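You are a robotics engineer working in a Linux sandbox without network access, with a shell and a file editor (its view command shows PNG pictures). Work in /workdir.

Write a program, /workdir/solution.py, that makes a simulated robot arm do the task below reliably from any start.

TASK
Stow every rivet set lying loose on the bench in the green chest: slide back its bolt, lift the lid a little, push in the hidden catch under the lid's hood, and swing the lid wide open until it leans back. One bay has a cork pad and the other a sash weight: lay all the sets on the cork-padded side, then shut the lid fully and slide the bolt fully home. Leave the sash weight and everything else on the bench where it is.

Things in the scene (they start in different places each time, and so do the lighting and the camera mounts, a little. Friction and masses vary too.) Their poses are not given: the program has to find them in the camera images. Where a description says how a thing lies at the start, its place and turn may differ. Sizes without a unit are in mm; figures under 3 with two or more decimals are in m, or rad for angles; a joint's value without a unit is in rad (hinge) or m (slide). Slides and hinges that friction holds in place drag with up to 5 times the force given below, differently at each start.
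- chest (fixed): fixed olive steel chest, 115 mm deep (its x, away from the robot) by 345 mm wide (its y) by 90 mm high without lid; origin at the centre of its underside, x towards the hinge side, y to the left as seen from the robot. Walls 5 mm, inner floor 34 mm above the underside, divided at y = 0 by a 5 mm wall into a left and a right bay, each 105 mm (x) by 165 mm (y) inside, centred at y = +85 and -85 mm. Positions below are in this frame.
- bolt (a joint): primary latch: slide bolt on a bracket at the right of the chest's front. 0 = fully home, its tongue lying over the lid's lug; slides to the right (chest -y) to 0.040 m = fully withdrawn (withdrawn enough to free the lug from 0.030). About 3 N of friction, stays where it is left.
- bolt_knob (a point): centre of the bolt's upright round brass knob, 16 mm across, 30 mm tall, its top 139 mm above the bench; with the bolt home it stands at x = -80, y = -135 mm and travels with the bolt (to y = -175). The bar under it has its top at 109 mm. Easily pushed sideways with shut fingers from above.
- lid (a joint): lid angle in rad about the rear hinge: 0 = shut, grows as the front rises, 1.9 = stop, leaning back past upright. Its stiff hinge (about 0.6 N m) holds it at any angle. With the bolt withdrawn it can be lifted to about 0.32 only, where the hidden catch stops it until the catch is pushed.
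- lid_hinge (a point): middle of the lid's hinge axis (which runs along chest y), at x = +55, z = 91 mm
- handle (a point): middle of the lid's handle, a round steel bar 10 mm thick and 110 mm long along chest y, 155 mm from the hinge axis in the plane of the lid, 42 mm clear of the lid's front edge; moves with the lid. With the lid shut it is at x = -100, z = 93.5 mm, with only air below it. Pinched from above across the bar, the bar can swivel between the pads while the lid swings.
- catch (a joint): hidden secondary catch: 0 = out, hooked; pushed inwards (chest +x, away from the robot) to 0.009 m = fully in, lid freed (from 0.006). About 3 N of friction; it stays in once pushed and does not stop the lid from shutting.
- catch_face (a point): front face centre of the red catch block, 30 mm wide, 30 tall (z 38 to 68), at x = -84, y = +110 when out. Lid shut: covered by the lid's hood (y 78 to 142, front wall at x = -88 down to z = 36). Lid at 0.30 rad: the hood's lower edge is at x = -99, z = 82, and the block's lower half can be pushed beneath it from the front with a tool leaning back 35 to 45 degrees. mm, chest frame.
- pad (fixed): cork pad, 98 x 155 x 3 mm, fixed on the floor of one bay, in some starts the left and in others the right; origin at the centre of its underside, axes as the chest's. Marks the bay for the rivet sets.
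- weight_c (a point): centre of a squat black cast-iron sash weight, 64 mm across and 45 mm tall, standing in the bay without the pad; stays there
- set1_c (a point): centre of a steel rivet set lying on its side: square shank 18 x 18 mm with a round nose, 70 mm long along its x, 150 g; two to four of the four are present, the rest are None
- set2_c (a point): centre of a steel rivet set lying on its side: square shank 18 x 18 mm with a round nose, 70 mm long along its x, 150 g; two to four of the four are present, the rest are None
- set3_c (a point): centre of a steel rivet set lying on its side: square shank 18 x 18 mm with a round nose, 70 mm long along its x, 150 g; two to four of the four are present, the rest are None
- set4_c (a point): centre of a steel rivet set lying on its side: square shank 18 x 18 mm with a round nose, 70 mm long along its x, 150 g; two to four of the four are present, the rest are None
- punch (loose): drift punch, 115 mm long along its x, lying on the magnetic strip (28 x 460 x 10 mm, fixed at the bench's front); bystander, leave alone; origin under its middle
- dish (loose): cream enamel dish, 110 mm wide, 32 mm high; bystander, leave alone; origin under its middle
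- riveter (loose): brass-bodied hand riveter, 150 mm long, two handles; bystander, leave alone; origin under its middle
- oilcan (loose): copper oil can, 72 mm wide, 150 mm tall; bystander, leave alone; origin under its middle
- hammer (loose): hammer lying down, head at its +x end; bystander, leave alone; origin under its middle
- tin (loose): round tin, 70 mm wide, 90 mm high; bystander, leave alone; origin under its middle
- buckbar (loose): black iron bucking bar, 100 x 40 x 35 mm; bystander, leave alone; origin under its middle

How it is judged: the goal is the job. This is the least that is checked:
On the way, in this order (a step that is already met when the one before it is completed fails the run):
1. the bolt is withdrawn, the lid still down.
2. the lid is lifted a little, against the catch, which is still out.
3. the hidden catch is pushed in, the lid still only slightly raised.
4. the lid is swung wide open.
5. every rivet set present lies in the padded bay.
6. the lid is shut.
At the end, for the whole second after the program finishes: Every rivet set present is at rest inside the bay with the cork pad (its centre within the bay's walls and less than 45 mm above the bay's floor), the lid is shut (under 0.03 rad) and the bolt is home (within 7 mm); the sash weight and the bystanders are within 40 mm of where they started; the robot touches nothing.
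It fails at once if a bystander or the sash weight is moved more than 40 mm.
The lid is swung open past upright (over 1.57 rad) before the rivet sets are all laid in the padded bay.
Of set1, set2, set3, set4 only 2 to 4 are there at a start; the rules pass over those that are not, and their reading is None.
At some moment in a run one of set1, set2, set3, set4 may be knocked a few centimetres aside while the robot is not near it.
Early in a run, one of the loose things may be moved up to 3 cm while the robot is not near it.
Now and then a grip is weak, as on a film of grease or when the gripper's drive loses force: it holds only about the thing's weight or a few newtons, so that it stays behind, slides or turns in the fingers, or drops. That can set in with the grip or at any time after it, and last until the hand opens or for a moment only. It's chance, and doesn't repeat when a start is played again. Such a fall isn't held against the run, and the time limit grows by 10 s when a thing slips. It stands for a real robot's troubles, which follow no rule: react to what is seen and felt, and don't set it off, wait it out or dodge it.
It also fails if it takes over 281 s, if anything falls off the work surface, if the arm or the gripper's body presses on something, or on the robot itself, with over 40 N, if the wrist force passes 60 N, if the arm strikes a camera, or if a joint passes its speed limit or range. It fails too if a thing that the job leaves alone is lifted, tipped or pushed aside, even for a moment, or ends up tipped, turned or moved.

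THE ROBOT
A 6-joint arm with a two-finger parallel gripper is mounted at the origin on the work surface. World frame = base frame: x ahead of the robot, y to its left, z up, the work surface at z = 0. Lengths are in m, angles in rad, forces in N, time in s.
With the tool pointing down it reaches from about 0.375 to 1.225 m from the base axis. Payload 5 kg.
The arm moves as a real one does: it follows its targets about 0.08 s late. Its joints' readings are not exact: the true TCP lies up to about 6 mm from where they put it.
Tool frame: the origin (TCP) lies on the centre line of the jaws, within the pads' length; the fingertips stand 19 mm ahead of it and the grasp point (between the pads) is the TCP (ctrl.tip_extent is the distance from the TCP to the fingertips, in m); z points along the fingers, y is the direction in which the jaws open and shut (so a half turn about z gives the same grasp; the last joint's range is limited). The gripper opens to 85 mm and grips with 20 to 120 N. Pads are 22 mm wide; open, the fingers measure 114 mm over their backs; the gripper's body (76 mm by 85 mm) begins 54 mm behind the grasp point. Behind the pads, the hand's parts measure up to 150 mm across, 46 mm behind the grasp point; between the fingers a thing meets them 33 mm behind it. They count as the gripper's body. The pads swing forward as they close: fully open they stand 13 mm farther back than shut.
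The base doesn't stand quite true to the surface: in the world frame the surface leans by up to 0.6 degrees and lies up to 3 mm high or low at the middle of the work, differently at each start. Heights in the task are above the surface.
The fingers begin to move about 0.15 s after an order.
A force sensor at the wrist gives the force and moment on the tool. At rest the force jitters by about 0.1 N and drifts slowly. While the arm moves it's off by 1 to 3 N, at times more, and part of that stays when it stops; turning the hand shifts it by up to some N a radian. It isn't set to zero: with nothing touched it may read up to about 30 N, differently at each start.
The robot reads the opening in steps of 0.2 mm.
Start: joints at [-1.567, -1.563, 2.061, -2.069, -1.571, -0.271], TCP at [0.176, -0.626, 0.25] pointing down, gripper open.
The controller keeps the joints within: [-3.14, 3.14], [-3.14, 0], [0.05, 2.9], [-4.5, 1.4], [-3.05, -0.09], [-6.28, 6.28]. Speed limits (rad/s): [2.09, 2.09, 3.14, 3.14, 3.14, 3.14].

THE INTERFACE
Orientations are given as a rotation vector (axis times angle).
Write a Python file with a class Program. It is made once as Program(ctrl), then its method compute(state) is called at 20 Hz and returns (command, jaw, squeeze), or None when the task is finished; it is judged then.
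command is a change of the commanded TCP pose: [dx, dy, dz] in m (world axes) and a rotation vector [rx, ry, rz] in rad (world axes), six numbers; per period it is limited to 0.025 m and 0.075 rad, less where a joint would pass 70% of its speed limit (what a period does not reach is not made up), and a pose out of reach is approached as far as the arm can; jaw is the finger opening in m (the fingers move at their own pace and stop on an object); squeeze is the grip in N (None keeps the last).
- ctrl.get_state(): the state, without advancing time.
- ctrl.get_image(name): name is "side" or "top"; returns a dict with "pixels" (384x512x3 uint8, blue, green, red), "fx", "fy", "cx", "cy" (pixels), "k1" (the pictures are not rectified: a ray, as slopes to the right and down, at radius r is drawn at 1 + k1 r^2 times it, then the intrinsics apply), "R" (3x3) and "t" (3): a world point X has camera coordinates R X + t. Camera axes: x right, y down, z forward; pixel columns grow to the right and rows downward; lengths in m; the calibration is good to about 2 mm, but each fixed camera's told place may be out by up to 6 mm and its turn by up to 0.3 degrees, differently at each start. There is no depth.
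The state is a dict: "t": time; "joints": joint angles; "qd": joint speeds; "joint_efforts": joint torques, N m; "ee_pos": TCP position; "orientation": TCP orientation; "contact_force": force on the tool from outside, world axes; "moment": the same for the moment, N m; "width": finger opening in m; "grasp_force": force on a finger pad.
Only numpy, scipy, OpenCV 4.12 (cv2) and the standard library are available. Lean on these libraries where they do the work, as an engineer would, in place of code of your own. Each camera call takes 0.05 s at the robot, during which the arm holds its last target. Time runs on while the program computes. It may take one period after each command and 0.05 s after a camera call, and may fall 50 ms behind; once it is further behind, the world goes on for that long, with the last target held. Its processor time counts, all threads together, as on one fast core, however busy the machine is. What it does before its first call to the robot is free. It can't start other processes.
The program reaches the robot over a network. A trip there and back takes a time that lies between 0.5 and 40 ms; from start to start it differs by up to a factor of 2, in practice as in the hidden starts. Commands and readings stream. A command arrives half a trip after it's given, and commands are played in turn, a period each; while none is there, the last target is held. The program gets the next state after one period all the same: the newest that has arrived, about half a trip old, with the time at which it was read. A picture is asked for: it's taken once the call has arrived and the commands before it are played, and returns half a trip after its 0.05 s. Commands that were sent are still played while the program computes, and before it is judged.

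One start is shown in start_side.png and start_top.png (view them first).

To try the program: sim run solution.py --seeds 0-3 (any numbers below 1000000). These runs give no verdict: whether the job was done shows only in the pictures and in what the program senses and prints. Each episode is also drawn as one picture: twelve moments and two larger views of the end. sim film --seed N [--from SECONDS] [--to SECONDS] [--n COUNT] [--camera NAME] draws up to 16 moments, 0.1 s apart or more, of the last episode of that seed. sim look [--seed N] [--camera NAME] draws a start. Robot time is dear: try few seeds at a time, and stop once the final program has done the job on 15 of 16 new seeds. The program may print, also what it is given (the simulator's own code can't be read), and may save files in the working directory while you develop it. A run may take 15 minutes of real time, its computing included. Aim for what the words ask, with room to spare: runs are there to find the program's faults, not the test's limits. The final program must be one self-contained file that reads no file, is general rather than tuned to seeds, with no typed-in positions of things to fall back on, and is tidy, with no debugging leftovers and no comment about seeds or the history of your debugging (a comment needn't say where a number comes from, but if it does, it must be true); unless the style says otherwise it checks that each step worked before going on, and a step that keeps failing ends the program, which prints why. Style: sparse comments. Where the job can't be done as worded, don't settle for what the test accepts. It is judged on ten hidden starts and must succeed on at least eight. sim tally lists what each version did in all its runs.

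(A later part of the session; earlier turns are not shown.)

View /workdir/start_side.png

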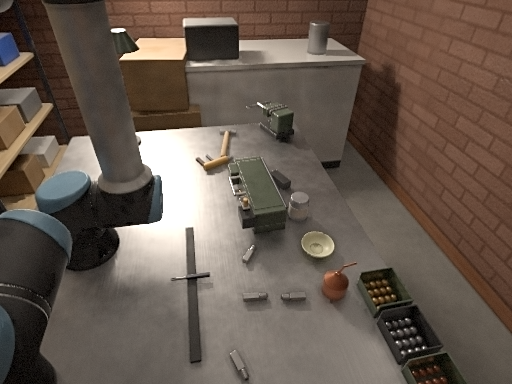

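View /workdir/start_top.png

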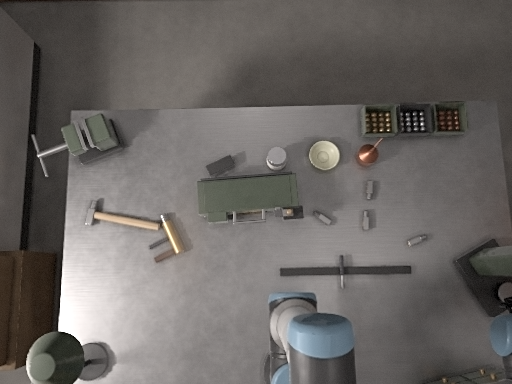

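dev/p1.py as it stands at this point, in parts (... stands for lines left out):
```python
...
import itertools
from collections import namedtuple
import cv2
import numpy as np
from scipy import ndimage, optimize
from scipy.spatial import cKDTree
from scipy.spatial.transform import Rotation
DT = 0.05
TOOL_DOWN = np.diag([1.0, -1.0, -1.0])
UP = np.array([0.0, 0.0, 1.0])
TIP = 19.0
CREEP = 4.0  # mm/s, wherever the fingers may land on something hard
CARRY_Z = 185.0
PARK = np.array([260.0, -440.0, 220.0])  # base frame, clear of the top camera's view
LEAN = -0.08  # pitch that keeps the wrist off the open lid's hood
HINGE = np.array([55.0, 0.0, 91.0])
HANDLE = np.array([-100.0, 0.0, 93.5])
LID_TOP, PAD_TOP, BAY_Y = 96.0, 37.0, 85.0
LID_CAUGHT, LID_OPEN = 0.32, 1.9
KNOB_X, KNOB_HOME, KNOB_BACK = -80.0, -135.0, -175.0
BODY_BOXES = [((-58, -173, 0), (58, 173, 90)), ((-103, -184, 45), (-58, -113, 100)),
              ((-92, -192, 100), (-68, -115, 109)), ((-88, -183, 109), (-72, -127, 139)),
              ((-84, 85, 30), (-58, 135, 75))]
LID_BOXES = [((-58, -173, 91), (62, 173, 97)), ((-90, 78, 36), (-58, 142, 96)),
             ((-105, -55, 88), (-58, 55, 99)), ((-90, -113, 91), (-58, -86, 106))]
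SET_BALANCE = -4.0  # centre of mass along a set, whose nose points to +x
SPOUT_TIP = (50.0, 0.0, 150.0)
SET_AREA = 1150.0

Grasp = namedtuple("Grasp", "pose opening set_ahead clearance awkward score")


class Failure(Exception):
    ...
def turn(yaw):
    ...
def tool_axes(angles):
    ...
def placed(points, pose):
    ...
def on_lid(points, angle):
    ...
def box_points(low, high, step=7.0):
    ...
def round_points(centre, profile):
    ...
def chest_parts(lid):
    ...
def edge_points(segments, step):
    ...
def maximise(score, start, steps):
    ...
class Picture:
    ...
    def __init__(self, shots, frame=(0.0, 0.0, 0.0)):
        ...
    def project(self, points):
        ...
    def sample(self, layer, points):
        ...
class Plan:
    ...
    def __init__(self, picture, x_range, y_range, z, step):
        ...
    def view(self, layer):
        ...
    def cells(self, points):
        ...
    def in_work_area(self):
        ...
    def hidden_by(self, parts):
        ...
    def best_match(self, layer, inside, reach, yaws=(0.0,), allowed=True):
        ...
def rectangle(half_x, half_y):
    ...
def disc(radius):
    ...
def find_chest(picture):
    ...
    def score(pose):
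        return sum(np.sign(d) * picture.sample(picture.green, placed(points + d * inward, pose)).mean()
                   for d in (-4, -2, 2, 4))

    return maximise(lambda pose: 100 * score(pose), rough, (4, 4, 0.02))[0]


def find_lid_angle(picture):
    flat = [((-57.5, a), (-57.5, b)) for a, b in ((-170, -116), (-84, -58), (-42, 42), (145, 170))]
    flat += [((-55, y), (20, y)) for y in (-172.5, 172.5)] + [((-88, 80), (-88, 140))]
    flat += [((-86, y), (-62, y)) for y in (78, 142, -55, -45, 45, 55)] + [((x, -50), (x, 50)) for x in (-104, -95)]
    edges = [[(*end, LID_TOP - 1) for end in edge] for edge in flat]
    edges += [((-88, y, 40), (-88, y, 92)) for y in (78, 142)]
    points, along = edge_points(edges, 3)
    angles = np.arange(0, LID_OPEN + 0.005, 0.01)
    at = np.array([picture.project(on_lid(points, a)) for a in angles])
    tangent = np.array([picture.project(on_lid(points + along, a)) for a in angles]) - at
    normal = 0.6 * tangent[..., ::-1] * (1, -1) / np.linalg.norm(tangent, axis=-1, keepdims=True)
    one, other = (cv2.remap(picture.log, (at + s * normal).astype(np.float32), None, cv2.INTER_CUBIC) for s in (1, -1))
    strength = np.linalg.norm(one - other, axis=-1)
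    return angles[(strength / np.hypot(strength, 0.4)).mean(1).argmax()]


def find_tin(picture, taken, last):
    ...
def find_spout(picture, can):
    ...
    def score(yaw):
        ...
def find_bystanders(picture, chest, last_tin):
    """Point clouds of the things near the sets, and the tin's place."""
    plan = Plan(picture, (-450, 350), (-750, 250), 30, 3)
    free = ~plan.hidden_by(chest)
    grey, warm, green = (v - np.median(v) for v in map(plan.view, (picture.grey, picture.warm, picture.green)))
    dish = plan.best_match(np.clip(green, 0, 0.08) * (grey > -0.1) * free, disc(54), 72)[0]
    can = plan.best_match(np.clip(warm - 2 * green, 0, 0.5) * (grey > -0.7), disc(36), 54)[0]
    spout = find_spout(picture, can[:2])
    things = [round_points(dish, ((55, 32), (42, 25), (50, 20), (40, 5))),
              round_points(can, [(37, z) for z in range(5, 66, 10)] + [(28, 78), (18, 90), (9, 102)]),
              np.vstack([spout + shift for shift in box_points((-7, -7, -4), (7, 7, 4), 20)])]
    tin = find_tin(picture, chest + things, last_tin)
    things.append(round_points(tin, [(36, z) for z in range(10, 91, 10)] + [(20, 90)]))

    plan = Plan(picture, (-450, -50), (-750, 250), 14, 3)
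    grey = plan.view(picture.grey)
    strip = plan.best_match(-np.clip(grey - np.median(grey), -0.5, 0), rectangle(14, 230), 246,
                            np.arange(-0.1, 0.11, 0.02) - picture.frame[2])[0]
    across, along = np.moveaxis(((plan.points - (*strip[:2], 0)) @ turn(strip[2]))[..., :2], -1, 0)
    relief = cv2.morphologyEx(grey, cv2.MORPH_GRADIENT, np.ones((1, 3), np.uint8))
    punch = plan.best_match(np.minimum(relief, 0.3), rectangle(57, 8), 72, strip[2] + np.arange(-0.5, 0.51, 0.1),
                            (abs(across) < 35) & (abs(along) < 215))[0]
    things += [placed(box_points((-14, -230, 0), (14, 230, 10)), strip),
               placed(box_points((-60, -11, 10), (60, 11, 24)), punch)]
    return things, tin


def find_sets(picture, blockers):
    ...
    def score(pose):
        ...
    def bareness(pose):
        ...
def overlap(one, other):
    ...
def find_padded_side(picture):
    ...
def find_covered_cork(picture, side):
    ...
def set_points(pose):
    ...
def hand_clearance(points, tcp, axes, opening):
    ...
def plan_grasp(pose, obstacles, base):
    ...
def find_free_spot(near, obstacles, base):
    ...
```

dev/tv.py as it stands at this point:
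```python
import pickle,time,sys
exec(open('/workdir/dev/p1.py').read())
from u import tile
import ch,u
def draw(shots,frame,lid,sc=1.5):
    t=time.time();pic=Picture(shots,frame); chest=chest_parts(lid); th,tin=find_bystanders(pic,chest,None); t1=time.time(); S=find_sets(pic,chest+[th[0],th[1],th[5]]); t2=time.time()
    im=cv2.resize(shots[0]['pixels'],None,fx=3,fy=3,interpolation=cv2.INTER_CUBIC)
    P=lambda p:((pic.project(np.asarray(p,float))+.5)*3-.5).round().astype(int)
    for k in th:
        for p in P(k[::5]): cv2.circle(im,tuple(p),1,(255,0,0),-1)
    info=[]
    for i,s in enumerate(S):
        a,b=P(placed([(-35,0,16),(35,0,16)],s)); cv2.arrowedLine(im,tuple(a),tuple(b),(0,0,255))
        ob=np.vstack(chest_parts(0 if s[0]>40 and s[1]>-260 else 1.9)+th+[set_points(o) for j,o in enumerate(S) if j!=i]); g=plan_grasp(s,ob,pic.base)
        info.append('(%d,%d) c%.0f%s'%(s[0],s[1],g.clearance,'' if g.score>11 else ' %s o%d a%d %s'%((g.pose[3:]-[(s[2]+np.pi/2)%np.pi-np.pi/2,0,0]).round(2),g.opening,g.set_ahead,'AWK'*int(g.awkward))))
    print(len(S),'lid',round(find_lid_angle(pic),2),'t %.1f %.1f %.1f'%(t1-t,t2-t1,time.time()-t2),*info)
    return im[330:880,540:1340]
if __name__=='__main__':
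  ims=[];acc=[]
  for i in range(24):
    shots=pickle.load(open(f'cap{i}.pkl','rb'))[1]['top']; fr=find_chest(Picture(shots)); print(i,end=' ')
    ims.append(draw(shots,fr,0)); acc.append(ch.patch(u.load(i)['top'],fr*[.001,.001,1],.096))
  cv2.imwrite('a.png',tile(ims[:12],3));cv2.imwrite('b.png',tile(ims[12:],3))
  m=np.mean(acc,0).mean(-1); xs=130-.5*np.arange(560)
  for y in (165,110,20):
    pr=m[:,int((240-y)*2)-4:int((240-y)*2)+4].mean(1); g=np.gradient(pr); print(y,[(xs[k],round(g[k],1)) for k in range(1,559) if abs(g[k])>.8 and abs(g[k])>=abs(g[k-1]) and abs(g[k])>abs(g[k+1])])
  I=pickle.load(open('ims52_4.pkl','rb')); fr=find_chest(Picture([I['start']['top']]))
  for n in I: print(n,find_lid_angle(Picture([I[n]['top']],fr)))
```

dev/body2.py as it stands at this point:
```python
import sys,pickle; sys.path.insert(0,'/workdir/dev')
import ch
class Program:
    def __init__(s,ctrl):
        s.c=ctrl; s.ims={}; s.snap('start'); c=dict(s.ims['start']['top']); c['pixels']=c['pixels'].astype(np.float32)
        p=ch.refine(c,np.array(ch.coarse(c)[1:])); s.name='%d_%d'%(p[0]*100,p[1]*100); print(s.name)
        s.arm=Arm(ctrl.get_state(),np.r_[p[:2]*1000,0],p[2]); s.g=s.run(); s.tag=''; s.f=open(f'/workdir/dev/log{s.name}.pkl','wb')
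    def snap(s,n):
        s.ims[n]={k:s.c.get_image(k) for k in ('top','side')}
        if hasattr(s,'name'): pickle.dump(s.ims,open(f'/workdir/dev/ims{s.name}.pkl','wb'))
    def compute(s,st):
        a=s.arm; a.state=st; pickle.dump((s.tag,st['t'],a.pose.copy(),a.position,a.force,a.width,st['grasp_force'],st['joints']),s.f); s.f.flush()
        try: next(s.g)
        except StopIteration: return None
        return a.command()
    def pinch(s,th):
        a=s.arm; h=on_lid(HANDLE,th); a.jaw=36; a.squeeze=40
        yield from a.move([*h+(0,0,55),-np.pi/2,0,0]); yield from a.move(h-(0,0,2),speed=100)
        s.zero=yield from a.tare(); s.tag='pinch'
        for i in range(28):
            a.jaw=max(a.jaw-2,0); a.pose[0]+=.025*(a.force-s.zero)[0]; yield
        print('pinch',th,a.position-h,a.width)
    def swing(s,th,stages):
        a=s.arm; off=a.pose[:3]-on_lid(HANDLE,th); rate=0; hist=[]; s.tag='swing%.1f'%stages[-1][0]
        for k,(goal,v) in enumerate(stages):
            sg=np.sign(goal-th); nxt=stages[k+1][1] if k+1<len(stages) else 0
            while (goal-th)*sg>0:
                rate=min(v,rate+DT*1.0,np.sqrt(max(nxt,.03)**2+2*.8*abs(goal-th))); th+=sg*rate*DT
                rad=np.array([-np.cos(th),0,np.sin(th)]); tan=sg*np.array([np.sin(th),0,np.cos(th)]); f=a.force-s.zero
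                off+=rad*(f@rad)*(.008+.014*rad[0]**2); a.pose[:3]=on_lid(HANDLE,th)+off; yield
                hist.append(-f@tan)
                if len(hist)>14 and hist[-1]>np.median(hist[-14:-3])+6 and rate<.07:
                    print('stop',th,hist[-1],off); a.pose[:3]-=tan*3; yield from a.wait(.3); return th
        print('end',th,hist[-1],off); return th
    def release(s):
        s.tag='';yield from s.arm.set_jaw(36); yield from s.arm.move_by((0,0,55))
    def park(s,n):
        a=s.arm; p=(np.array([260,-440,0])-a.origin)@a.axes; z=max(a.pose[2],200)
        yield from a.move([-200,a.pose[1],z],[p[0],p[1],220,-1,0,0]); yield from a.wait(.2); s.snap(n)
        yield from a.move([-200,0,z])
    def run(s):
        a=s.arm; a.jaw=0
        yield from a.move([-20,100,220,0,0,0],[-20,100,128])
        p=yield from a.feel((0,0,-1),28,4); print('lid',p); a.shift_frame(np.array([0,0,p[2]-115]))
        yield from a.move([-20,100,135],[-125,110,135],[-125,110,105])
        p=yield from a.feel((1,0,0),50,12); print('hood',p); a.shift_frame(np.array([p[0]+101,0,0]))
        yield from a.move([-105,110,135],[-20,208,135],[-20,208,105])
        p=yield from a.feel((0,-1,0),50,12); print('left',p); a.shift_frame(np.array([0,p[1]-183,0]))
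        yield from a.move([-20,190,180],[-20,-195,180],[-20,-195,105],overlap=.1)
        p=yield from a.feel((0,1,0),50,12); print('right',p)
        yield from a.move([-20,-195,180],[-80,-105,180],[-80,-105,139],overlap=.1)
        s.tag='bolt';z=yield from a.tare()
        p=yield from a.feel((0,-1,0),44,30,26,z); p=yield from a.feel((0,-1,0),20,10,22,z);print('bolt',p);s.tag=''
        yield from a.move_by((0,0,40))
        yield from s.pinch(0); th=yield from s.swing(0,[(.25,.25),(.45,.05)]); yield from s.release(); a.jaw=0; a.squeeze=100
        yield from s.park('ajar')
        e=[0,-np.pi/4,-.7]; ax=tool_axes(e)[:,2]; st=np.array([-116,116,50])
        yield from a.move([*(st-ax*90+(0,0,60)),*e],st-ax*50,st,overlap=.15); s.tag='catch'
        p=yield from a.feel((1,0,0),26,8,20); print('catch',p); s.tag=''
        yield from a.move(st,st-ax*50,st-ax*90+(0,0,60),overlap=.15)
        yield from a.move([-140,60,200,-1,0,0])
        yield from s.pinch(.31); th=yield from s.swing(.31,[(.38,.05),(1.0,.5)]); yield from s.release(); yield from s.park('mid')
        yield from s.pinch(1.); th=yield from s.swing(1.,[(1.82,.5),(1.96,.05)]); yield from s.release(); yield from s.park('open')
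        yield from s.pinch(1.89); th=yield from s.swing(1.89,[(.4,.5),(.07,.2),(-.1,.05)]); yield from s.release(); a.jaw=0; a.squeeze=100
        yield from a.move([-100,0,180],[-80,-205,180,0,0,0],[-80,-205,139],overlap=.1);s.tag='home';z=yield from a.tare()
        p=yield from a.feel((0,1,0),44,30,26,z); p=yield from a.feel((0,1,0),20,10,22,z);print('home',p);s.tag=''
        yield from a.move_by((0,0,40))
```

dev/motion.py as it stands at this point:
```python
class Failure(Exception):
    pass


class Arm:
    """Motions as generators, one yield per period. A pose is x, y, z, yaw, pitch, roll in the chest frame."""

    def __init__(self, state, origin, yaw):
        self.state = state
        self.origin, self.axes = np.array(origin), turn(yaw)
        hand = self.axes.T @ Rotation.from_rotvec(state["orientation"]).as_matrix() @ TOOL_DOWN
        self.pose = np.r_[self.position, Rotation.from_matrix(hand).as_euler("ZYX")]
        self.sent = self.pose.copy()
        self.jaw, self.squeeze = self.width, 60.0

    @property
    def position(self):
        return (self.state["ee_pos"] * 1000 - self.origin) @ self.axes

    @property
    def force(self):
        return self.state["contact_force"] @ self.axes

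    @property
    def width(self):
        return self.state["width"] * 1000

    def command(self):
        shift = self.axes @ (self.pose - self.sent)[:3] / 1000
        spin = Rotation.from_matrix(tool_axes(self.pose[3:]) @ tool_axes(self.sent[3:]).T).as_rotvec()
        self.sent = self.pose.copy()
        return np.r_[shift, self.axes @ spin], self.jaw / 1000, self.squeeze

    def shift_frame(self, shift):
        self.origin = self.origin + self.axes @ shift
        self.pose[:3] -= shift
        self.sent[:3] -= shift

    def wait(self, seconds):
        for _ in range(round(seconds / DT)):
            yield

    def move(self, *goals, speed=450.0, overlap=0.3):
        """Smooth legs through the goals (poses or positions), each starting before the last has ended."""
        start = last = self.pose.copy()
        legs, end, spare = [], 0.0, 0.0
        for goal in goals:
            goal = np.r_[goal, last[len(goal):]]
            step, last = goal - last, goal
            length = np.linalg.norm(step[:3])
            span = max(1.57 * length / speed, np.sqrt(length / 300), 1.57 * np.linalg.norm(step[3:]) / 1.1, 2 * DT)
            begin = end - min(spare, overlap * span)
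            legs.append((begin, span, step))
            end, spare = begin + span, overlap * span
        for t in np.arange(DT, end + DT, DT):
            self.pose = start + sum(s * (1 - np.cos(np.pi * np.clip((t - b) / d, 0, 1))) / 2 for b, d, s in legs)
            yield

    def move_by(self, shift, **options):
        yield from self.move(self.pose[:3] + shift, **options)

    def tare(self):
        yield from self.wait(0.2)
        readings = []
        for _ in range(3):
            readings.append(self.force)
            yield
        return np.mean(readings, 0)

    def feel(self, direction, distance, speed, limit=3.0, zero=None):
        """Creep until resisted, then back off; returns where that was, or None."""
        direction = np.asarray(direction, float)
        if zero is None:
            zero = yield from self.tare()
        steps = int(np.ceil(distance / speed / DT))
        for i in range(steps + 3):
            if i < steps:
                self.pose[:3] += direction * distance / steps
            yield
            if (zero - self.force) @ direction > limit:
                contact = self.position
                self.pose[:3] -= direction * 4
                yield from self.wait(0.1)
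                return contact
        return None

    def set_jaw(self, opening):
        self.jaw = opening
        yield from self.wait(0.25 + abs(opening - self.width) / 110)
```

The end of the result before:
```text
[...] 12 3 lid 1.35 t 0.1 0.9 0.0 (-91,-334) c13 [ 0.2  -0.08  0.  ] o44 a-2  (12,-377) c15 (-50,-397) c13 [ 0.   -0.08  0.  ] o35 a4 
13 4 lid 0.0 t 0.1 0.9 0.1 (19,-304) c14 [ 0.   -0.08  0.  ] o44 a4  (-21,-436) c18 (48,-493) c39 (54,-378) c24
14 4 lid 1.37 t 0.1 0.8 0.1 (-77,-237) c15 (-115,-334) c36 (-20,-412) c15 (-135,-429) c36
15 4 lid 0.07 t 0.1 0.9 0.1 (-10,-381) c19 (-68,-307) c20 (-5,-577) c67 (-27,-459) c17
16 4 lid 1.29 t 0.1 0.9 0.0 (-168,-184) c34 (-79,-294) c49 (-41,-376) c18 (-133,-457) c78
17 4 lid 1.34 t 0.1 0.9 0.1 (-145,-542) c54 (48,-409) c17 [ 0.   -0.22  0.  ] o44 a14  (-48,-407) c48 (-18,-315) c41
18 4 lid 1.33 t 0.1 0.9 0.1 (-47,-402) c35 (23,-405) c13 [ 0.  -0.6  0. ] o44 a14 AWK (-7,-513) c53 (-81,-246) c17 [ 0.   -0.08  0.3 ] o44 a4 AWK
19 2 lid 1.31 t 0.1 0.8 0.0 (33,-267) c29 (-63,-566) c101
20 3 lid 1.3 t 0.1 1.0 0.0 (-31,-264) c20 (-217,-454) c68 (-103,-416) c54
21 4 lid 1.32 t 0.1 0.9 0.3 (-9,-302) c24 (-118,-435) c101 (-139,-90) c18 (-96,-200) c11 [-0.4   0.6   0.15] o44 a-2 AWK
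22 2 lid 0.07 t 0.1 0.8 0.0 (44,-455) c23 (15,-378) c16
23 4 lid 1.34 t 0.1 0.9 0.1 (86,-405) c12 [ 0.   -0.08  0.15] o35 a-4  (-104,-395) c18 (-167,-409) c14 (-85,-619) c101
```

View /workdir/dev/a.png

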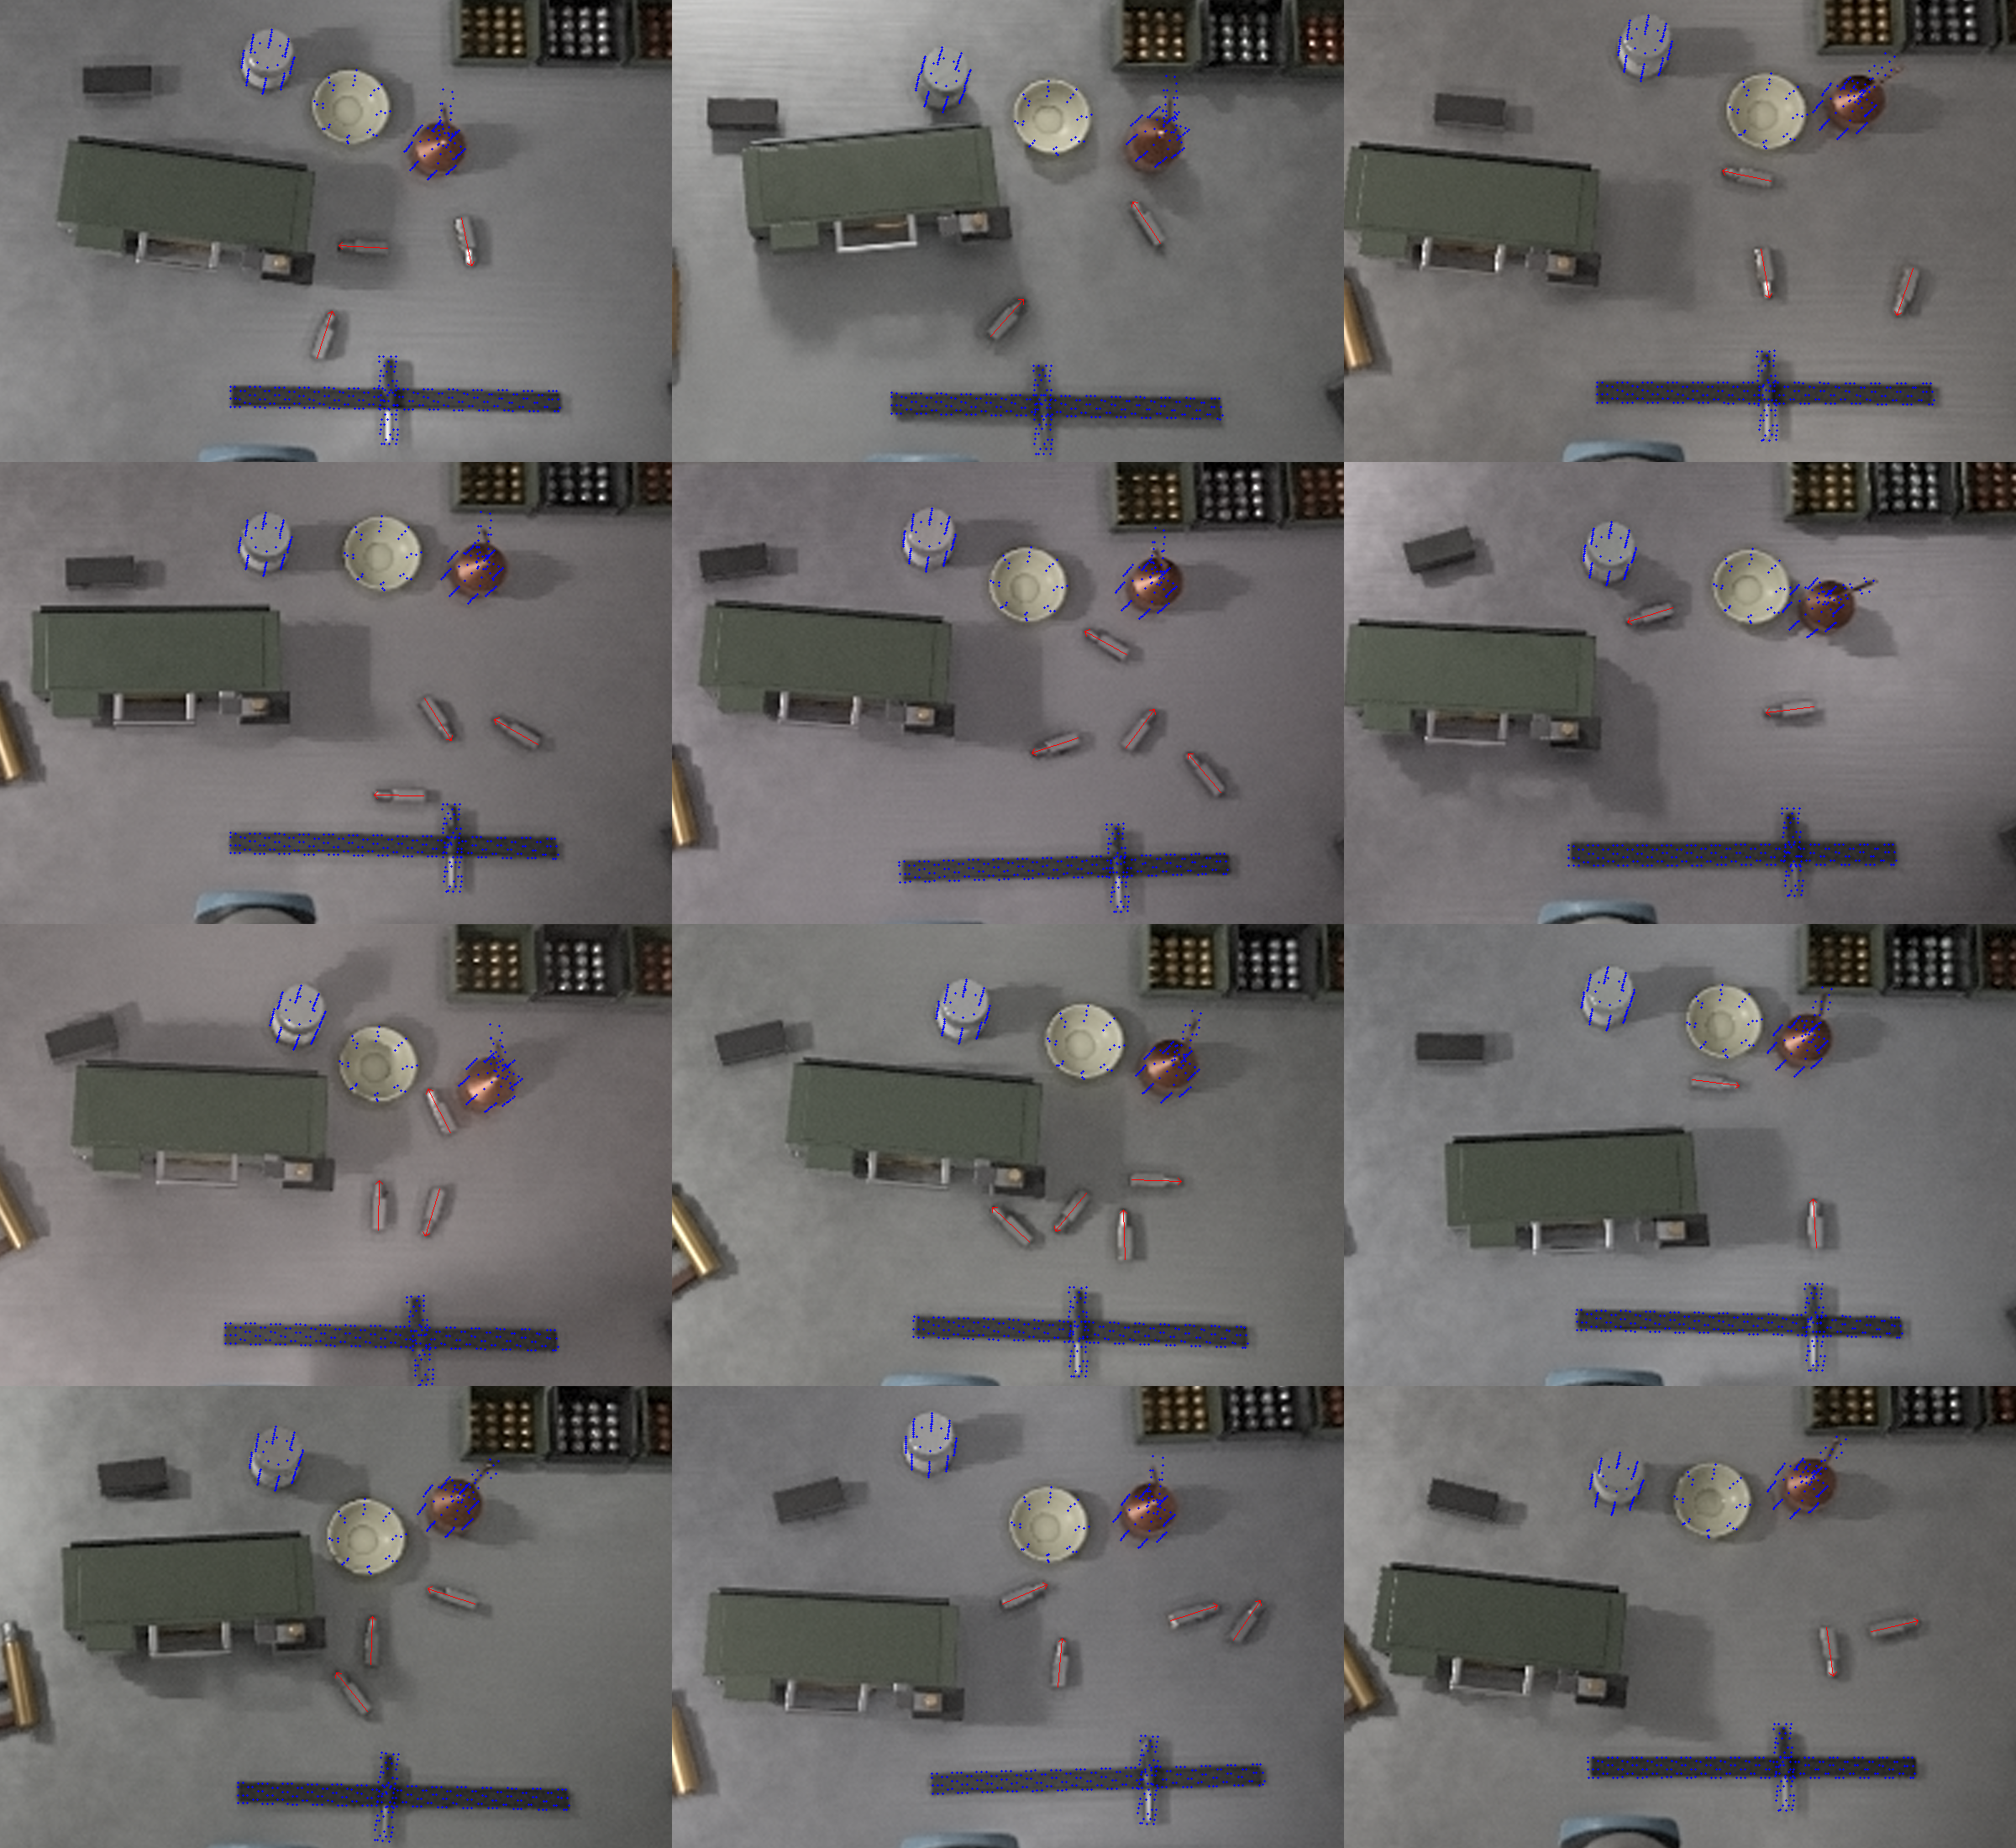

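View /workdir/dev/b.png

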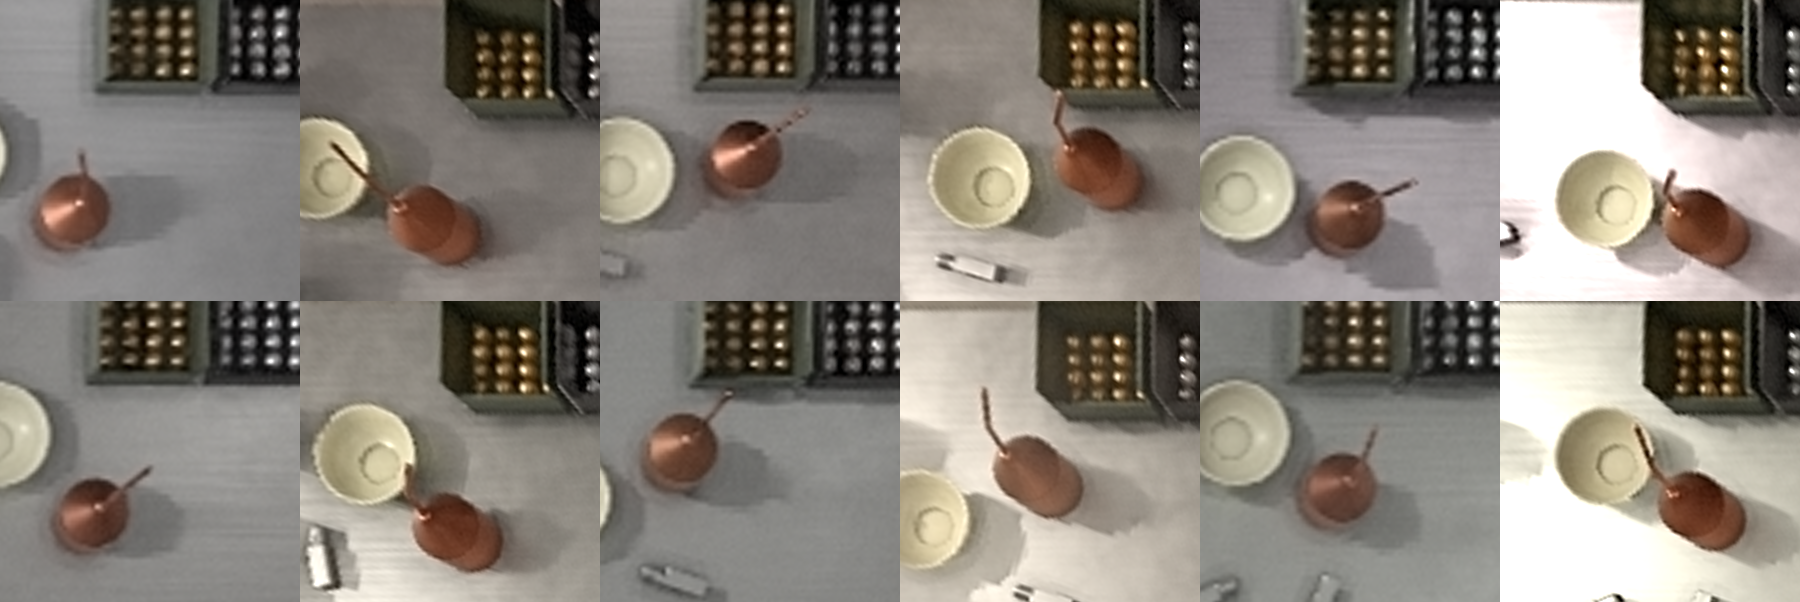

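```bash
cd /workdir/dev; python3 - <<'E'
s=open('p1.py').read()
s=s.replace("0, 0.5) * (grey > -0.7)","0, 0.3) * (grey > -0.7)").replace("SPOUT_TIP = (50.0","SPOUT_TIP = (45.0")
s=s.replace("def find_lid_angle(picture):\n",'def find_lid_angle(picture, guess):\n    """The angle near the guess at which the lid\'s edges fit the picture best."""\n')
s=s.replace("angles = np.arange(0, LID_OPEN + 0.005, 0.01)","angles = np.arange(max(guess - 0.4, 0), min(guess + 0.4, LID_OPEN) + 0.005, 0.01)")
s=s.replace("""    return angles[(strength / np.hypot(strength, 0.4)).mean(1).argmax()]""","""    hinge = cKDTree(picture.project(np.linspace((60, -190, 92), (60, 190, 92), 200)))
    return angles[np.where(hinge.query(at)[0] < 2.5, 0.25, strength / np.hypot(strength, 0.4)).mean(1).argmax()]""")
open('p1.py','w').write(s)
s=open('motion.py').read()
s=s[s.index("class Arm"):]
open('p2.py','w').write(s+"\n\n")
s=open('tv.py').read().replace("find_lid_angle(pic)","find_lid_angle(pic,lid)").replace("['top']],fr)))","['top']],fr),dict(start=0,ajar=.3,mid=1.1,open=1.8)[n]))")
open('tv.py','w').write(s)
E
cat > p3.py <<'E'
class Program:
    def __init__(self, ctrl):
        self.ctrl = ctrl
        self.arm = None
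        self.lid, self.lid_doubt = 0.0, 0.0
        self.bench_z, self.bench_doubt = 0.0, 7.0
        self.tin = None
        self.job = self.run()

    def compute(self, state):
        self.state = state
        if self.arm:
            self.arm.state = state
        try:
            next(self.job)
        except StopIteration:
            return None
        except Failure as reason:
            print(f"Giving up: {reason}.")
            return None
        return self.arm.command()

    def run(self):
        shots = self.shots()
        self.frame = find_chest(Picture(shots))
        self.arm = Arm(self.state, (*self.frame[:2], 0), self.frame[2])
        self.picture = Picture(shots, self.frame)
        self.survey()
        if not self.sets:
            raise Failure("no rivet set is in sight")
        yield from self.locate_chest()
        yield from self.clear_behind_lid()
        yield from self.withdraw_bolt()
        yield from self.open_lid()
        yield from self.stow_sets()
        yield from self.shut_and_bolt()
        print(f"Done: {self.total} rivet sets stowed, chest shut and bolted.")

    # Looking

    def shots(self):
        return [self.ctrl.get_image("top") for _ in range(3)]

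    def look(self):
        arm = self.arm
        park = (PARK - arm.origin) @ arm.axes
        yield from arm.move(*self.round_the_lid(arm.pose), (*park, -0.5, 0, 0))
        yield from arm.wait(0.15)
        self.picture = Picture(self.shots(), self.frame)

    def look_at_lid(self):
        yield from self.look()
        self.lid, self.lid_doubt = find_lid_angle(self.picture, self.lid), 0.07

    def survey(self):
        chest = chest_parts(self.lid)
        things, self.tin = find_bystanders(self.picture, chest, self.tin)
        self.fixtures = np.vstack(chest + things)
        self.sets = find_sets(self.picture, chest + [things[0], things[1], things[-1]])
        self.total = max(self.total, len(self.sets))

    def obstacles(self, but):
        return np.vstack([self.fixtures] + [set_points(pose) for pose in self.sets if pose is not but])

    def round_the_lid(self, point):
        """The waypoint, if one is needed, that takes the hand between the point and the open bench."""
        x, y, z = point[:3]
        if self.lid < 0.2 or y < -270 or z > 280:
            return []
        return [(x, -280, z)] if x > 20 else [(-140, y, max(z, 200))] if x > -130 and y > -150 else []

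    # The chest

    def touch(self, what, direction, distance, speed, expected):
        """Shifts the frame along the direction so that the touch is where the chest's drawing has it."""
        contact = yield from self.arm.feel(direction, distance, speed)
        if contact is None:
            raise Failure(f"the {what} is not where it was seen")
        self.arm.shift_frame(np.abs(direction) * (contact - expected))

    def locate_chest(self):
        arm = self.arm
        arm.jaw = 0
        yield from arm.move((-20, 100, 220, 0, 0, 0), (-20, 100, LID_TOP + TIP + 14))
        yield from self.touch("lid", (0, 0, -1), 30, CREEP, LID_TOP + TIP)
        yield from arm.move((-20, 100, 135), (-128, 115, 135), (-128, 115, 105), overlap=0.2)
        yield from self.touch("hood", (1, 0, 0), 55, 14, -101)
        yield from arm.move((-108, 115, 135), (-20, 213, 135), (-20, 213, 105), overlap=0.2)
        yield from self.touch("chest's left side", (0, -1, 0), 55, 14, 186)
        yield from arm.move((-20, 192, CARRY_Z))

    def slide_bolt(self, way):
        """Pushes the knob along y to its stop with shut fingers; true if the stop is the bolt's own."""
        arm = self.arm
        start, end = (KNOB_HOME, KNOB_BACK)[::-way] - way * np.array([29.0, 19.0])
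        arm.jaw, arm.squeeze = 0, 100
        yield from arm.move((KNOB_X, start, CARRY_Z, 0, 0, 0), (KNOB_X, start, 120 + TIP), overlap=0.15)
        stop = yield from arm.feel((0, way, 0), 60, 15, limit=22)
        yield from arm.move_by((0, -4 * way, 0))
        yield from arm.move((*arm.pose[:2], CARRY_Z))
        return stop is not None and abs(stop[1] - end) < 6

    def withdraw_bolt(self):
        for _ in range(3):
            if (yield from self.slide_bolt(-1)):
                return
        raise Failure("the bolt does not slide back")

    def swing_lid(self, *stages):
        """Swings the lid by its handle through (angle, rate) stages; returns "stop", "end" or "slip"."""
        arm = self.arm
        handle = on_lid(HANDLE, self.lid)
        opening = 38 + 12 * (self.lid > 0.9)
        arm.jaw, arm.squeeze = opening, 40
        above = handle + 55 * UP
        yield from arm.move((*handle[:2], max(above[2], CARRY_Z), -np.pi / 2, 0, 0), handle + 32 * UP, overlap=0.1)
        if self.lid_doubt and (yield from arm.feel(-UP, 20, CREEP)) is not None:
            outcome = "slip"
        else:
            yield from arm.move(handle - 2 * UP, speed=100)
            zero = yield from arm.tare()
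            for _ in range(opening // 3 + 8):
                arm.jaw = max(arm.jaw - 3, 0)
                arm.pose[0] += 0.025 * (arm.force - zero)[0]
                yield
            outcome = (yield from self.follow_arc(stages, zero)) if 6 < arm.width < 13 else "slip"
        yield from arm.set_jaw(max(opening, arm.width))
        yield from arm.move((*arm.pose[:2], max(arm.pose[2] + 55, CARRY_Z)))
        if outcome == "slip":
            print("Lost the lid's handle.")
        return outcome

    def follow_arc(self, stages, zero):
        """Drives along the handle's arc and gives way across it."""
        arm = self.arm
        give, width = arm.pose[:3] - on_lid(HANDLE, self.lid), arm.width
        way, rate, drag = np.sign(stages[-1][0] - self.lid), 0.0, []
        for (goal, top_rate), (_, next_rate) in zip(stages, stages[1:] + ((0, 0.03),)):
            while (goal - self.lid) * way > 0:
                rate = min(top_rate, rate + DT, np.sqrt(next_rate ** 2 + 1.4 * abs(goal - self.lid)))
                self.lid += way * rate * DT
                outward = np.array([-np.cos(self.lid), 0, np.sin(self.lid)])
                onward = way * np.array([np.sin(self.lid), 0, np.cos(self.lid)])
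                force = arm.force - zero
                give += outward * (force @ outward) * (0.008 + 0.014 * outward[0] ** 2) + (0, 0.015 * force[1], 0)
                arm.pose[:3] = on_lid(HANDLE, self.lid) + give
                yield
                if abs(arm.width - width) > 3:
                    return "slip"
                drag.append((zero - arm.force) @ onward)
                usual = np.percentile(drag[-40:-3], 85) if len(drag) > 14 and rate < 0.07 else np.inf
                if drag[-1] > min(usual + 5, 30 if rate < 0.07 else 36):
                    arm.pose[:3] = arm.position - 0.8 * onward
                    yield from arm.wait(0.15)
                    return "stop"
        yield from arm.wait(0.15)
        return "end"

    def push_catch(self):
        """The hand leans back under the hood, and to the left so that the wrist stays clear of the base."""
        arm = self.arm
        lean = (0, -np.pi / 4, -0.7)
        ready = np.array([-114.0, 116.0, 50.0])
        axis = tool_axes(lean)[:, 2]
        near, far = ready - 45 * axis, ready - 80 * axis + 70 * UP
        arm.jaw, arm.squeeze = 0, 100
        yield from arm.move((*far, *lean), near, ready, overlap=0.15)
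        stop = yield from arm.feel((1, 0, 0), 26, 9, limit=20)
        yield from arm.move(ready, near, far, (-130, 60, 200, -1, 0, 0), overlap=0.15)
        return stop is not None and stop[0] > -97

    def open_lid(self):
        catch_in = False
        for _ in range(6):
            if not catch_in:
                outcome = yield from self.swing_lid((LID_CAUGHT - 0.02 - self.lid_doubt, 0.25), (0.48, 0.04))
                if outcome == "stop" and self.lid > 0.22:
                    self.lid, self.lid_doubt = LID_CAUGHT - 0.005, 0.0
                    catch_in = yield from self.push_catch()
            if catch_in:
                outcome = yield from self.swing_lid((LID_CAUGHT + 0.06 + self.lid_doubt, 0.05),
                                                    (LID_OPEN - 0.04 - self.lid_doubt, 0.5), (LID_OPEN + 0.12, 0.045))
                catch_in = not (outcome == "stop" and self.lid < 0.5)
            yield from self.look_at_lid()
            if catch_in and outcome == "stop" and self.lid > LID_OPEN - 0.1:
                self.lid, self.lid_doubt = LID_OPEN - 0.005, 0.0
                return
        raise Failure("the lid does not swing open" if catch_in else "the catch does not release the lid")

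    def shut_and_bolt(self):
        for _ in range(5):
            yield from self.arm.move((*self.arm.pose[:2], max(self.arm.pose[2], on_lid(HANDLE, self.lid)[2] + 55)))
            outcome = yield from self.swing_lid((0.35, 0.5), (0.04 + self.lid_doubt, 0.22), (-0.25, 0.03))
            if outcome == "stop" and self.lid < 0.06 + self.lid_doubt:
                self.lid = 0.0
                bolted = yield from self.slide_bolt(1)
                yield from self.look_at_lid()
                if bolted and self.lid < 0.14:
                    return
                yield from self.withdraw_bolt()
            else:
                yield from self.look_at_lid()
        raise Failure("the lid does not shut far enough for the bolt")

    # The rivet sets

    def holding(self):
        return 9 < self.arm.width < 28

    def take(self, grasp):
        """Feels its way down to the bench, grips, and lifts; true if a set is in the hand."""
        arm = self.arm
        axis = tool_axes(grasp.pose[3:])[:, 2]
        bottom = grasp.pose[:3] + self.bench_z * UP
        down = axis / -axis[2]
        high = bottom - down * (CARRY_Z - bottom[2])
        arm.jaw, arm.squeeze = grasp.opening, 25
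        gap = 19 + self.bench_doubt + 25 * (grasp.clearance < 5)
        entry = [(*point[:2], CARRY_Z + 20) for point in self.round_the_lid(high)]
        yield from arm.move(*entry, (*high, *grasp.pose[3:]), bottom - down * gap, overlap=0.1)
        contact = yield from arm.feel(axis, (gap + self.bench_doubt + 4) / -axis[2], CREEP)
        if contact is None or contact[2] - bottom[2] > self.bench_doubt + 4:
            print("The fingers did not get down to the bench.")
            self.bench_doubt = 7.0
            yield from arm.move(high)
            return False
        self.bench_z, self.bench_doubt = contact[2] - grasp.pose[2], 4.0
        sink = abs(np.sin(grasp.pose[5])) * (grasp.opening - 22) / 2
        yield from arm.set_jaw(0 if sink < 0.5 else 22)
        if sink >= 0.5:
            yield from arm.feel(-UP, sink + 1, CREEP, back=2)
            yield from arm.set_jaw(0)
        yield from arm.move(arm.pose[:3] - 25 * down, speed=100)
        yield from arm.move(high, speed=250)
        if not self.holding():
            print("The set stayed behind or fell.")
        return self.holding()

    def lay(self, centre, angles, set_ahead, floor):
        """Lowers the held set to rest at the centre; false, still holding it, if something tall is in the way."""
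        arm = self.arm
        axes = tool_axes(angles)
        down = axes[:, 2] / -axes[2, 2]
        bottom = np.r_[centre, floor + 9] - set_ahead * axes[:, 0] - 12 * axes[:, 2]
        high = bottom - down * (CARRY_Z - bottom[2])
        yield from arm.move(*self.route(high), (*high, *angles), speed=330, overlap=0.25)
        if not self.holding():
            print("The set fell on the way.")
            return False
        yield from arm.move(bottom - down * (62 if floor > 20 else 45), speed=250)
        zero = yield from arm.tare()
        contact = yield from arm.feel(axes[:, 2], (38 if floor > 20 else 21) / -axes[2, 2], 25, 4, zero)
        blocked = contact is not None and floor > 20
        if contact is None:
            yield from arm.feel(axes[:, 2], 34, CREEP + 0.5, 4, zero, back=1.5)
        if not blocked:
            yield from arm.set_jaw(max(arm.width, 16) + 5)
        yield from arm.move(arm.pose[:3] - 25 * down, speed=120)
        yield from arm.move(high)
        return not blocked

    def route(self, goal):
        """Waypoints for a carried set that keep it clear of the open lid and of the other bay."""
        if self.lid < 0.2:
            return []
        x, y, z = self.arm.pose[:3]
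        if goal[1] < -270:
            return self.round_the_lid((x, y, z))
        points = [(x, -280, z)] if x > 20 and y > -270 else []
        if goal[1] > 0:
            points += [(-140, -230, z)] * bool(x > -130 and y < -170) + [(-140, goal[1] - 20, z)]
        elif x > 20:
            points += [(-10, -260, z)]
        return points

    def put_aside(self, pose, grasp):
        """Sets the held set down on the open bench, to be taken afresh."""
        spot = find_free_spot(pose, self.obstacles(but=pose), self.picture.base)
        yaw = 0.0 if grasp.pose[4] > -0.25 else -np.pi / 2
        yield from self.lay(spot, (yaw, grasp.pose[4], 0), grasp.set_ahead, self.bench_z)

    def clear_behind_lid(self):
        """Brings forward any set that the open lid would hide or overhang."""
        def behind():
            return [pose for pose in self.sets if pose[0] > 30 and pose[1] > -265]

        for attempt in range(4):
            if attempt or behind():
                yield from self.look()
                self.survey()
            if not behind():
                return
            pose = behind()[0]
            grasp = plan_grasp(pose, self.obstacles(but=pose), self.picture.base)
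            if grasp and grasp.clearance > 0 and (yield from self.take(grasp)):
                yield from self.put_aside(pose, grasp)

    def choose_slot(self, side, covered):
        """The y and roll for the next set; by the walls the hand leans towards the bay's middle."""
        offsets = {2: (25, -25), 3: (35, -35, 0)}.get(self.total, (47, -47, 15.7, -15.7))
        load = [max(np.sum(abs(covered[:, 1] - side * BAY_Y - y) < 14), 40) for y in offsets]
        offset = offsets[np.argmin(load)]
        return side * BAY_Y + offset, np.sign(offset) * np.interp(abs(offset), (25, 47), (0, 0.22))

    def stow_sets(self):
        side = find_padded_side(self.picture)
        laid = 0
        for _ in range(14):
            self.survey()
            covered = find_covered_cork(self.picture, side)
            if not self.sets:
                if max(laid, 4 * len(covered) / SET_AREA + 0.4) < self.total:
                    raise Failure("a rivet set is neither on the bench nor in the padded bay")
                return
            plans = [(plan_grasp(pose, self.obstacles(but=pose), self.picture.base), pose) for pose in self.sets]
            plans = [plan for plan in plans if plan[0] and plan[0].clearance > 0]
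            if not plans:
                raise Failure("a rivet set lies where the hand has no room to take it")
            grasp, pose = max(plans, key=lambda plan: plan[0].score)
            if (yield from self.take(grasp)):
                if not grasp.awkward and 15 < self.arm.width < 20:
                    y, roll = self.choose_slot(side, covered)
                    laid += yield from self.lay((-3, y), (0, min(grasp.pose[4], -0.04), roll), grasp.set_ahead, PAD_TOP)
                if self.holding() and self.arm.jaw == 0:
                    yield from self.put_aside(pose, grasp)
            yield from self.look()
        raise Failure("the rivet sets keep slipping away")
E
sed -i 's/        self.tin = None/        self.tin, self.total = None, 0/' p3.py
sed -i 's/limit=3.0, zero=None)/limit=3.0, zero=None, back=4.0)/; s/direction \* 4$/direction * back/' p2.py
cat p1.py p2.py p3.py > ../solution.py
cat > wrap.py <<'E'
import pickle,os
G={}
exec(compile(open('/workdir/solution.py').read(),'solution.py','exec'),G)
np=G['np']; np.set_printoptions(suppress=True,precision=2,linewidth=200)
Base=G['Program']
def trace(cls,name):
    f=getattr(cls,name)
    def w(s,*a,**k):
        r=yield from f(s,*a,**k)
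        st=s.state; print('%6.1f %s'%(st['t'],name),r, 'lid %.2f'%s.lid if hasattr(s,'lid') else '', 'w%.1f'%(st['width']*1e3), a[0] if name=='take' else '')
        return r
    setattr(cls,name,w)
for n in 'slide_bolt swing_lid push_catch look_at_lid take lay'.split(): trace(Base,n)
trace(G['Arm'],'feel')
class Program(Base):
    f=None; ims=None
    def shots(s):
        r=Base.shots(s)
        if s.ims is None: s.ims=[]
        s.ims.append((s.state['t'],s.lid,r)); return r
    def survey(s):
        Base.survey(s); print('   sets',np.array(s.sets).round(1).tolist())
    def compute(s,st):
        n=len(s.ims or []); r=Base.compute(s,st); a=s.arm
        if s.f is None:
            s.name='%d_%d'%(s.frame[0]/10,s.frame[1]/10); print('name',s.name); s.f=open(f'/workdir/dev/log{s.name}.pkl','wb')
        if len(s.ims)!=n: pickle.dump((s.frame,s.ims),open(f'/workdir/dev/run{s.name}.pkl','wb'))
        pickle.dump(('',st['t'],a.pose.copy(),a.position,a.force,a.width,st['grasp_force'],st['joints']),s.f); s.f.flush()
        return r
E
cd ..; python3 -c "
exec(open('solution.py').read()); print(tool_axes((0,0,.2))[:,2], (KNOB_HOME, KNOB_BACK)[::1]+np.array([29,19.]))"; sim run dev/wrap.py --seeds 13
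```

```text
[ 0.          0.19866933 -0.98006658] [-106. -156.]
seed 13: ran (181.62 s, 6.8 s of it while the program computed)
  peaks (forces smoothed over 0.04 s; joint_speed as a share of its limit): {'wrist_N': 29.99, 'joint_speed': 0.63}
  printed:
       sets [[19.2, -304.5, 0.6], [-21.1, -436.8, 3.9], [55.0, -378.9, 5.2], [49.2, -493.4, 2.7]]
    name 56_17
       8.2 feel [-19.97 100.01 120.05]  w0.0 
      11.4 feel [-104.56  115.01  104.88]  w0.0 
      15.5 feel [-20.02 181.14 105.03]  w-0.0 
      21.4 feel [ -80.17 -156.77  138.75]  w-0.0 
      22.0 slide_bolt True lid 0.00 w0.0 
      30.1 swing_lid stop lid 0.35 w38.1 
      36.5 feel [-94.02 115.82  49.69]  w-0.0 
      39.6 push_catch True lid 0.32 w0.0 
      49.8 swing_lid stop lid 1.92 w38.1 
      52.5 look_at_lid None lid 1.90 w38.1 
       sets [[19.1, -304.5, 0.6], [-17.9, -368.3, 3.3], [54.6, -378.9, 5.2], [49.2, -493.4, 2.7]]
      64.0 feel [  52.45 -494.82   15.46]  w44.1 
      65.9 take True lid 1.90 w17.4 Grasp(pose=array([  52.1 , -494.64,   19.82,   -0.4 ,   -0.08,    0.  ]), opening=44, set_ahead=np.float64(-4.0), clearance=np.float64(38.17051806217754), awkward=np.False_, score=np.float64(12.0))
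      70.3 feel None  w17.4 
      76.0 feel [ -0.04 -40.69  58.23]  w17.4 
      77.2 lay True lid 1.90 w22.4 
       sets [[19.1, -304.4, 0.6], [-17.9, -368.4, 3.3], [54.8, -378.8, 5.2]]
      89.7 feel [  55.38 -379.76   15.48]  w44.1 
      91.6 take True lid 1.90 w17.4 Grasp(pose=array([  55.36, -379.75,   19.82,   -1.04,   -0.08,    0.  ]), opening=44, set_ahead=np.float64(-2.0), clearance=np.float64(14.205767726121422), awkward=np.False_, score=np.float64(11.1))
      96.2 feel None  w17.4 
     101.9 feel [  -2.06 -129.27   58.07]  w17.4 
     103.2 lay True lid 1.90 w22.4 
       sets [[19.1, -304.4, 0.6], [-18.4, -368.2, 3.3]]
     115.6 feel [  15.16 -307.29   15.66]  w44.1 
     117.5 take True lid 1.90 w17.4 Grasp(pose=array([  15.16, -307.27,   19.82,    0.62,   -0.08,    0.  ]), opening=44, set_ahead=np.float64(4.0), clearance=np.float64(16.730617464862977), awkward=np.False_, score=np.float64(12.0))
     121.3 feel None  w17.4 
     126.9 feel [ -8.09 -69.28  57.23]  w17.4 
     128.2 lay True lid 1.90 w22.4 
       sets [[-18.5, -368.1, 3.3]]
     140.4 feel [ -15.36 -367.7    15.64]  w44.1 
     142.4 take True lid 1.90 w17.4 Grasp(pose=array([ -15.35, -367.68,   19.82,    0.13,   -0.08,    0.  ]), opening=44, set_ahead=np.float64(-4.0), clearance=np.float64(100.18473236249278), awkward=np.False_, score=np.float64(12.0))
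     146.2 feel None  w17.4 
     152.1 feel [   0.09 -100.75   57.1 ]  w17.4 
     153.3 lay True lid 1.90 w22.4 
       sets []
     171.2 swing_lid stop lid -0.03 w50.1 
     177.6 feel [ -79.76 -156.27  139.4 ]  w-0.0 
     178.1 slide_bolt True lid 0.00 w0.0 
     180.1 look_at_lid None lid 0.00 w0.0 
    Done: 4 rivet sets stowed, chest shut and bolted.
seed 13 drawn, picture: /workdir/pics/film_28_13.png
1 run
```

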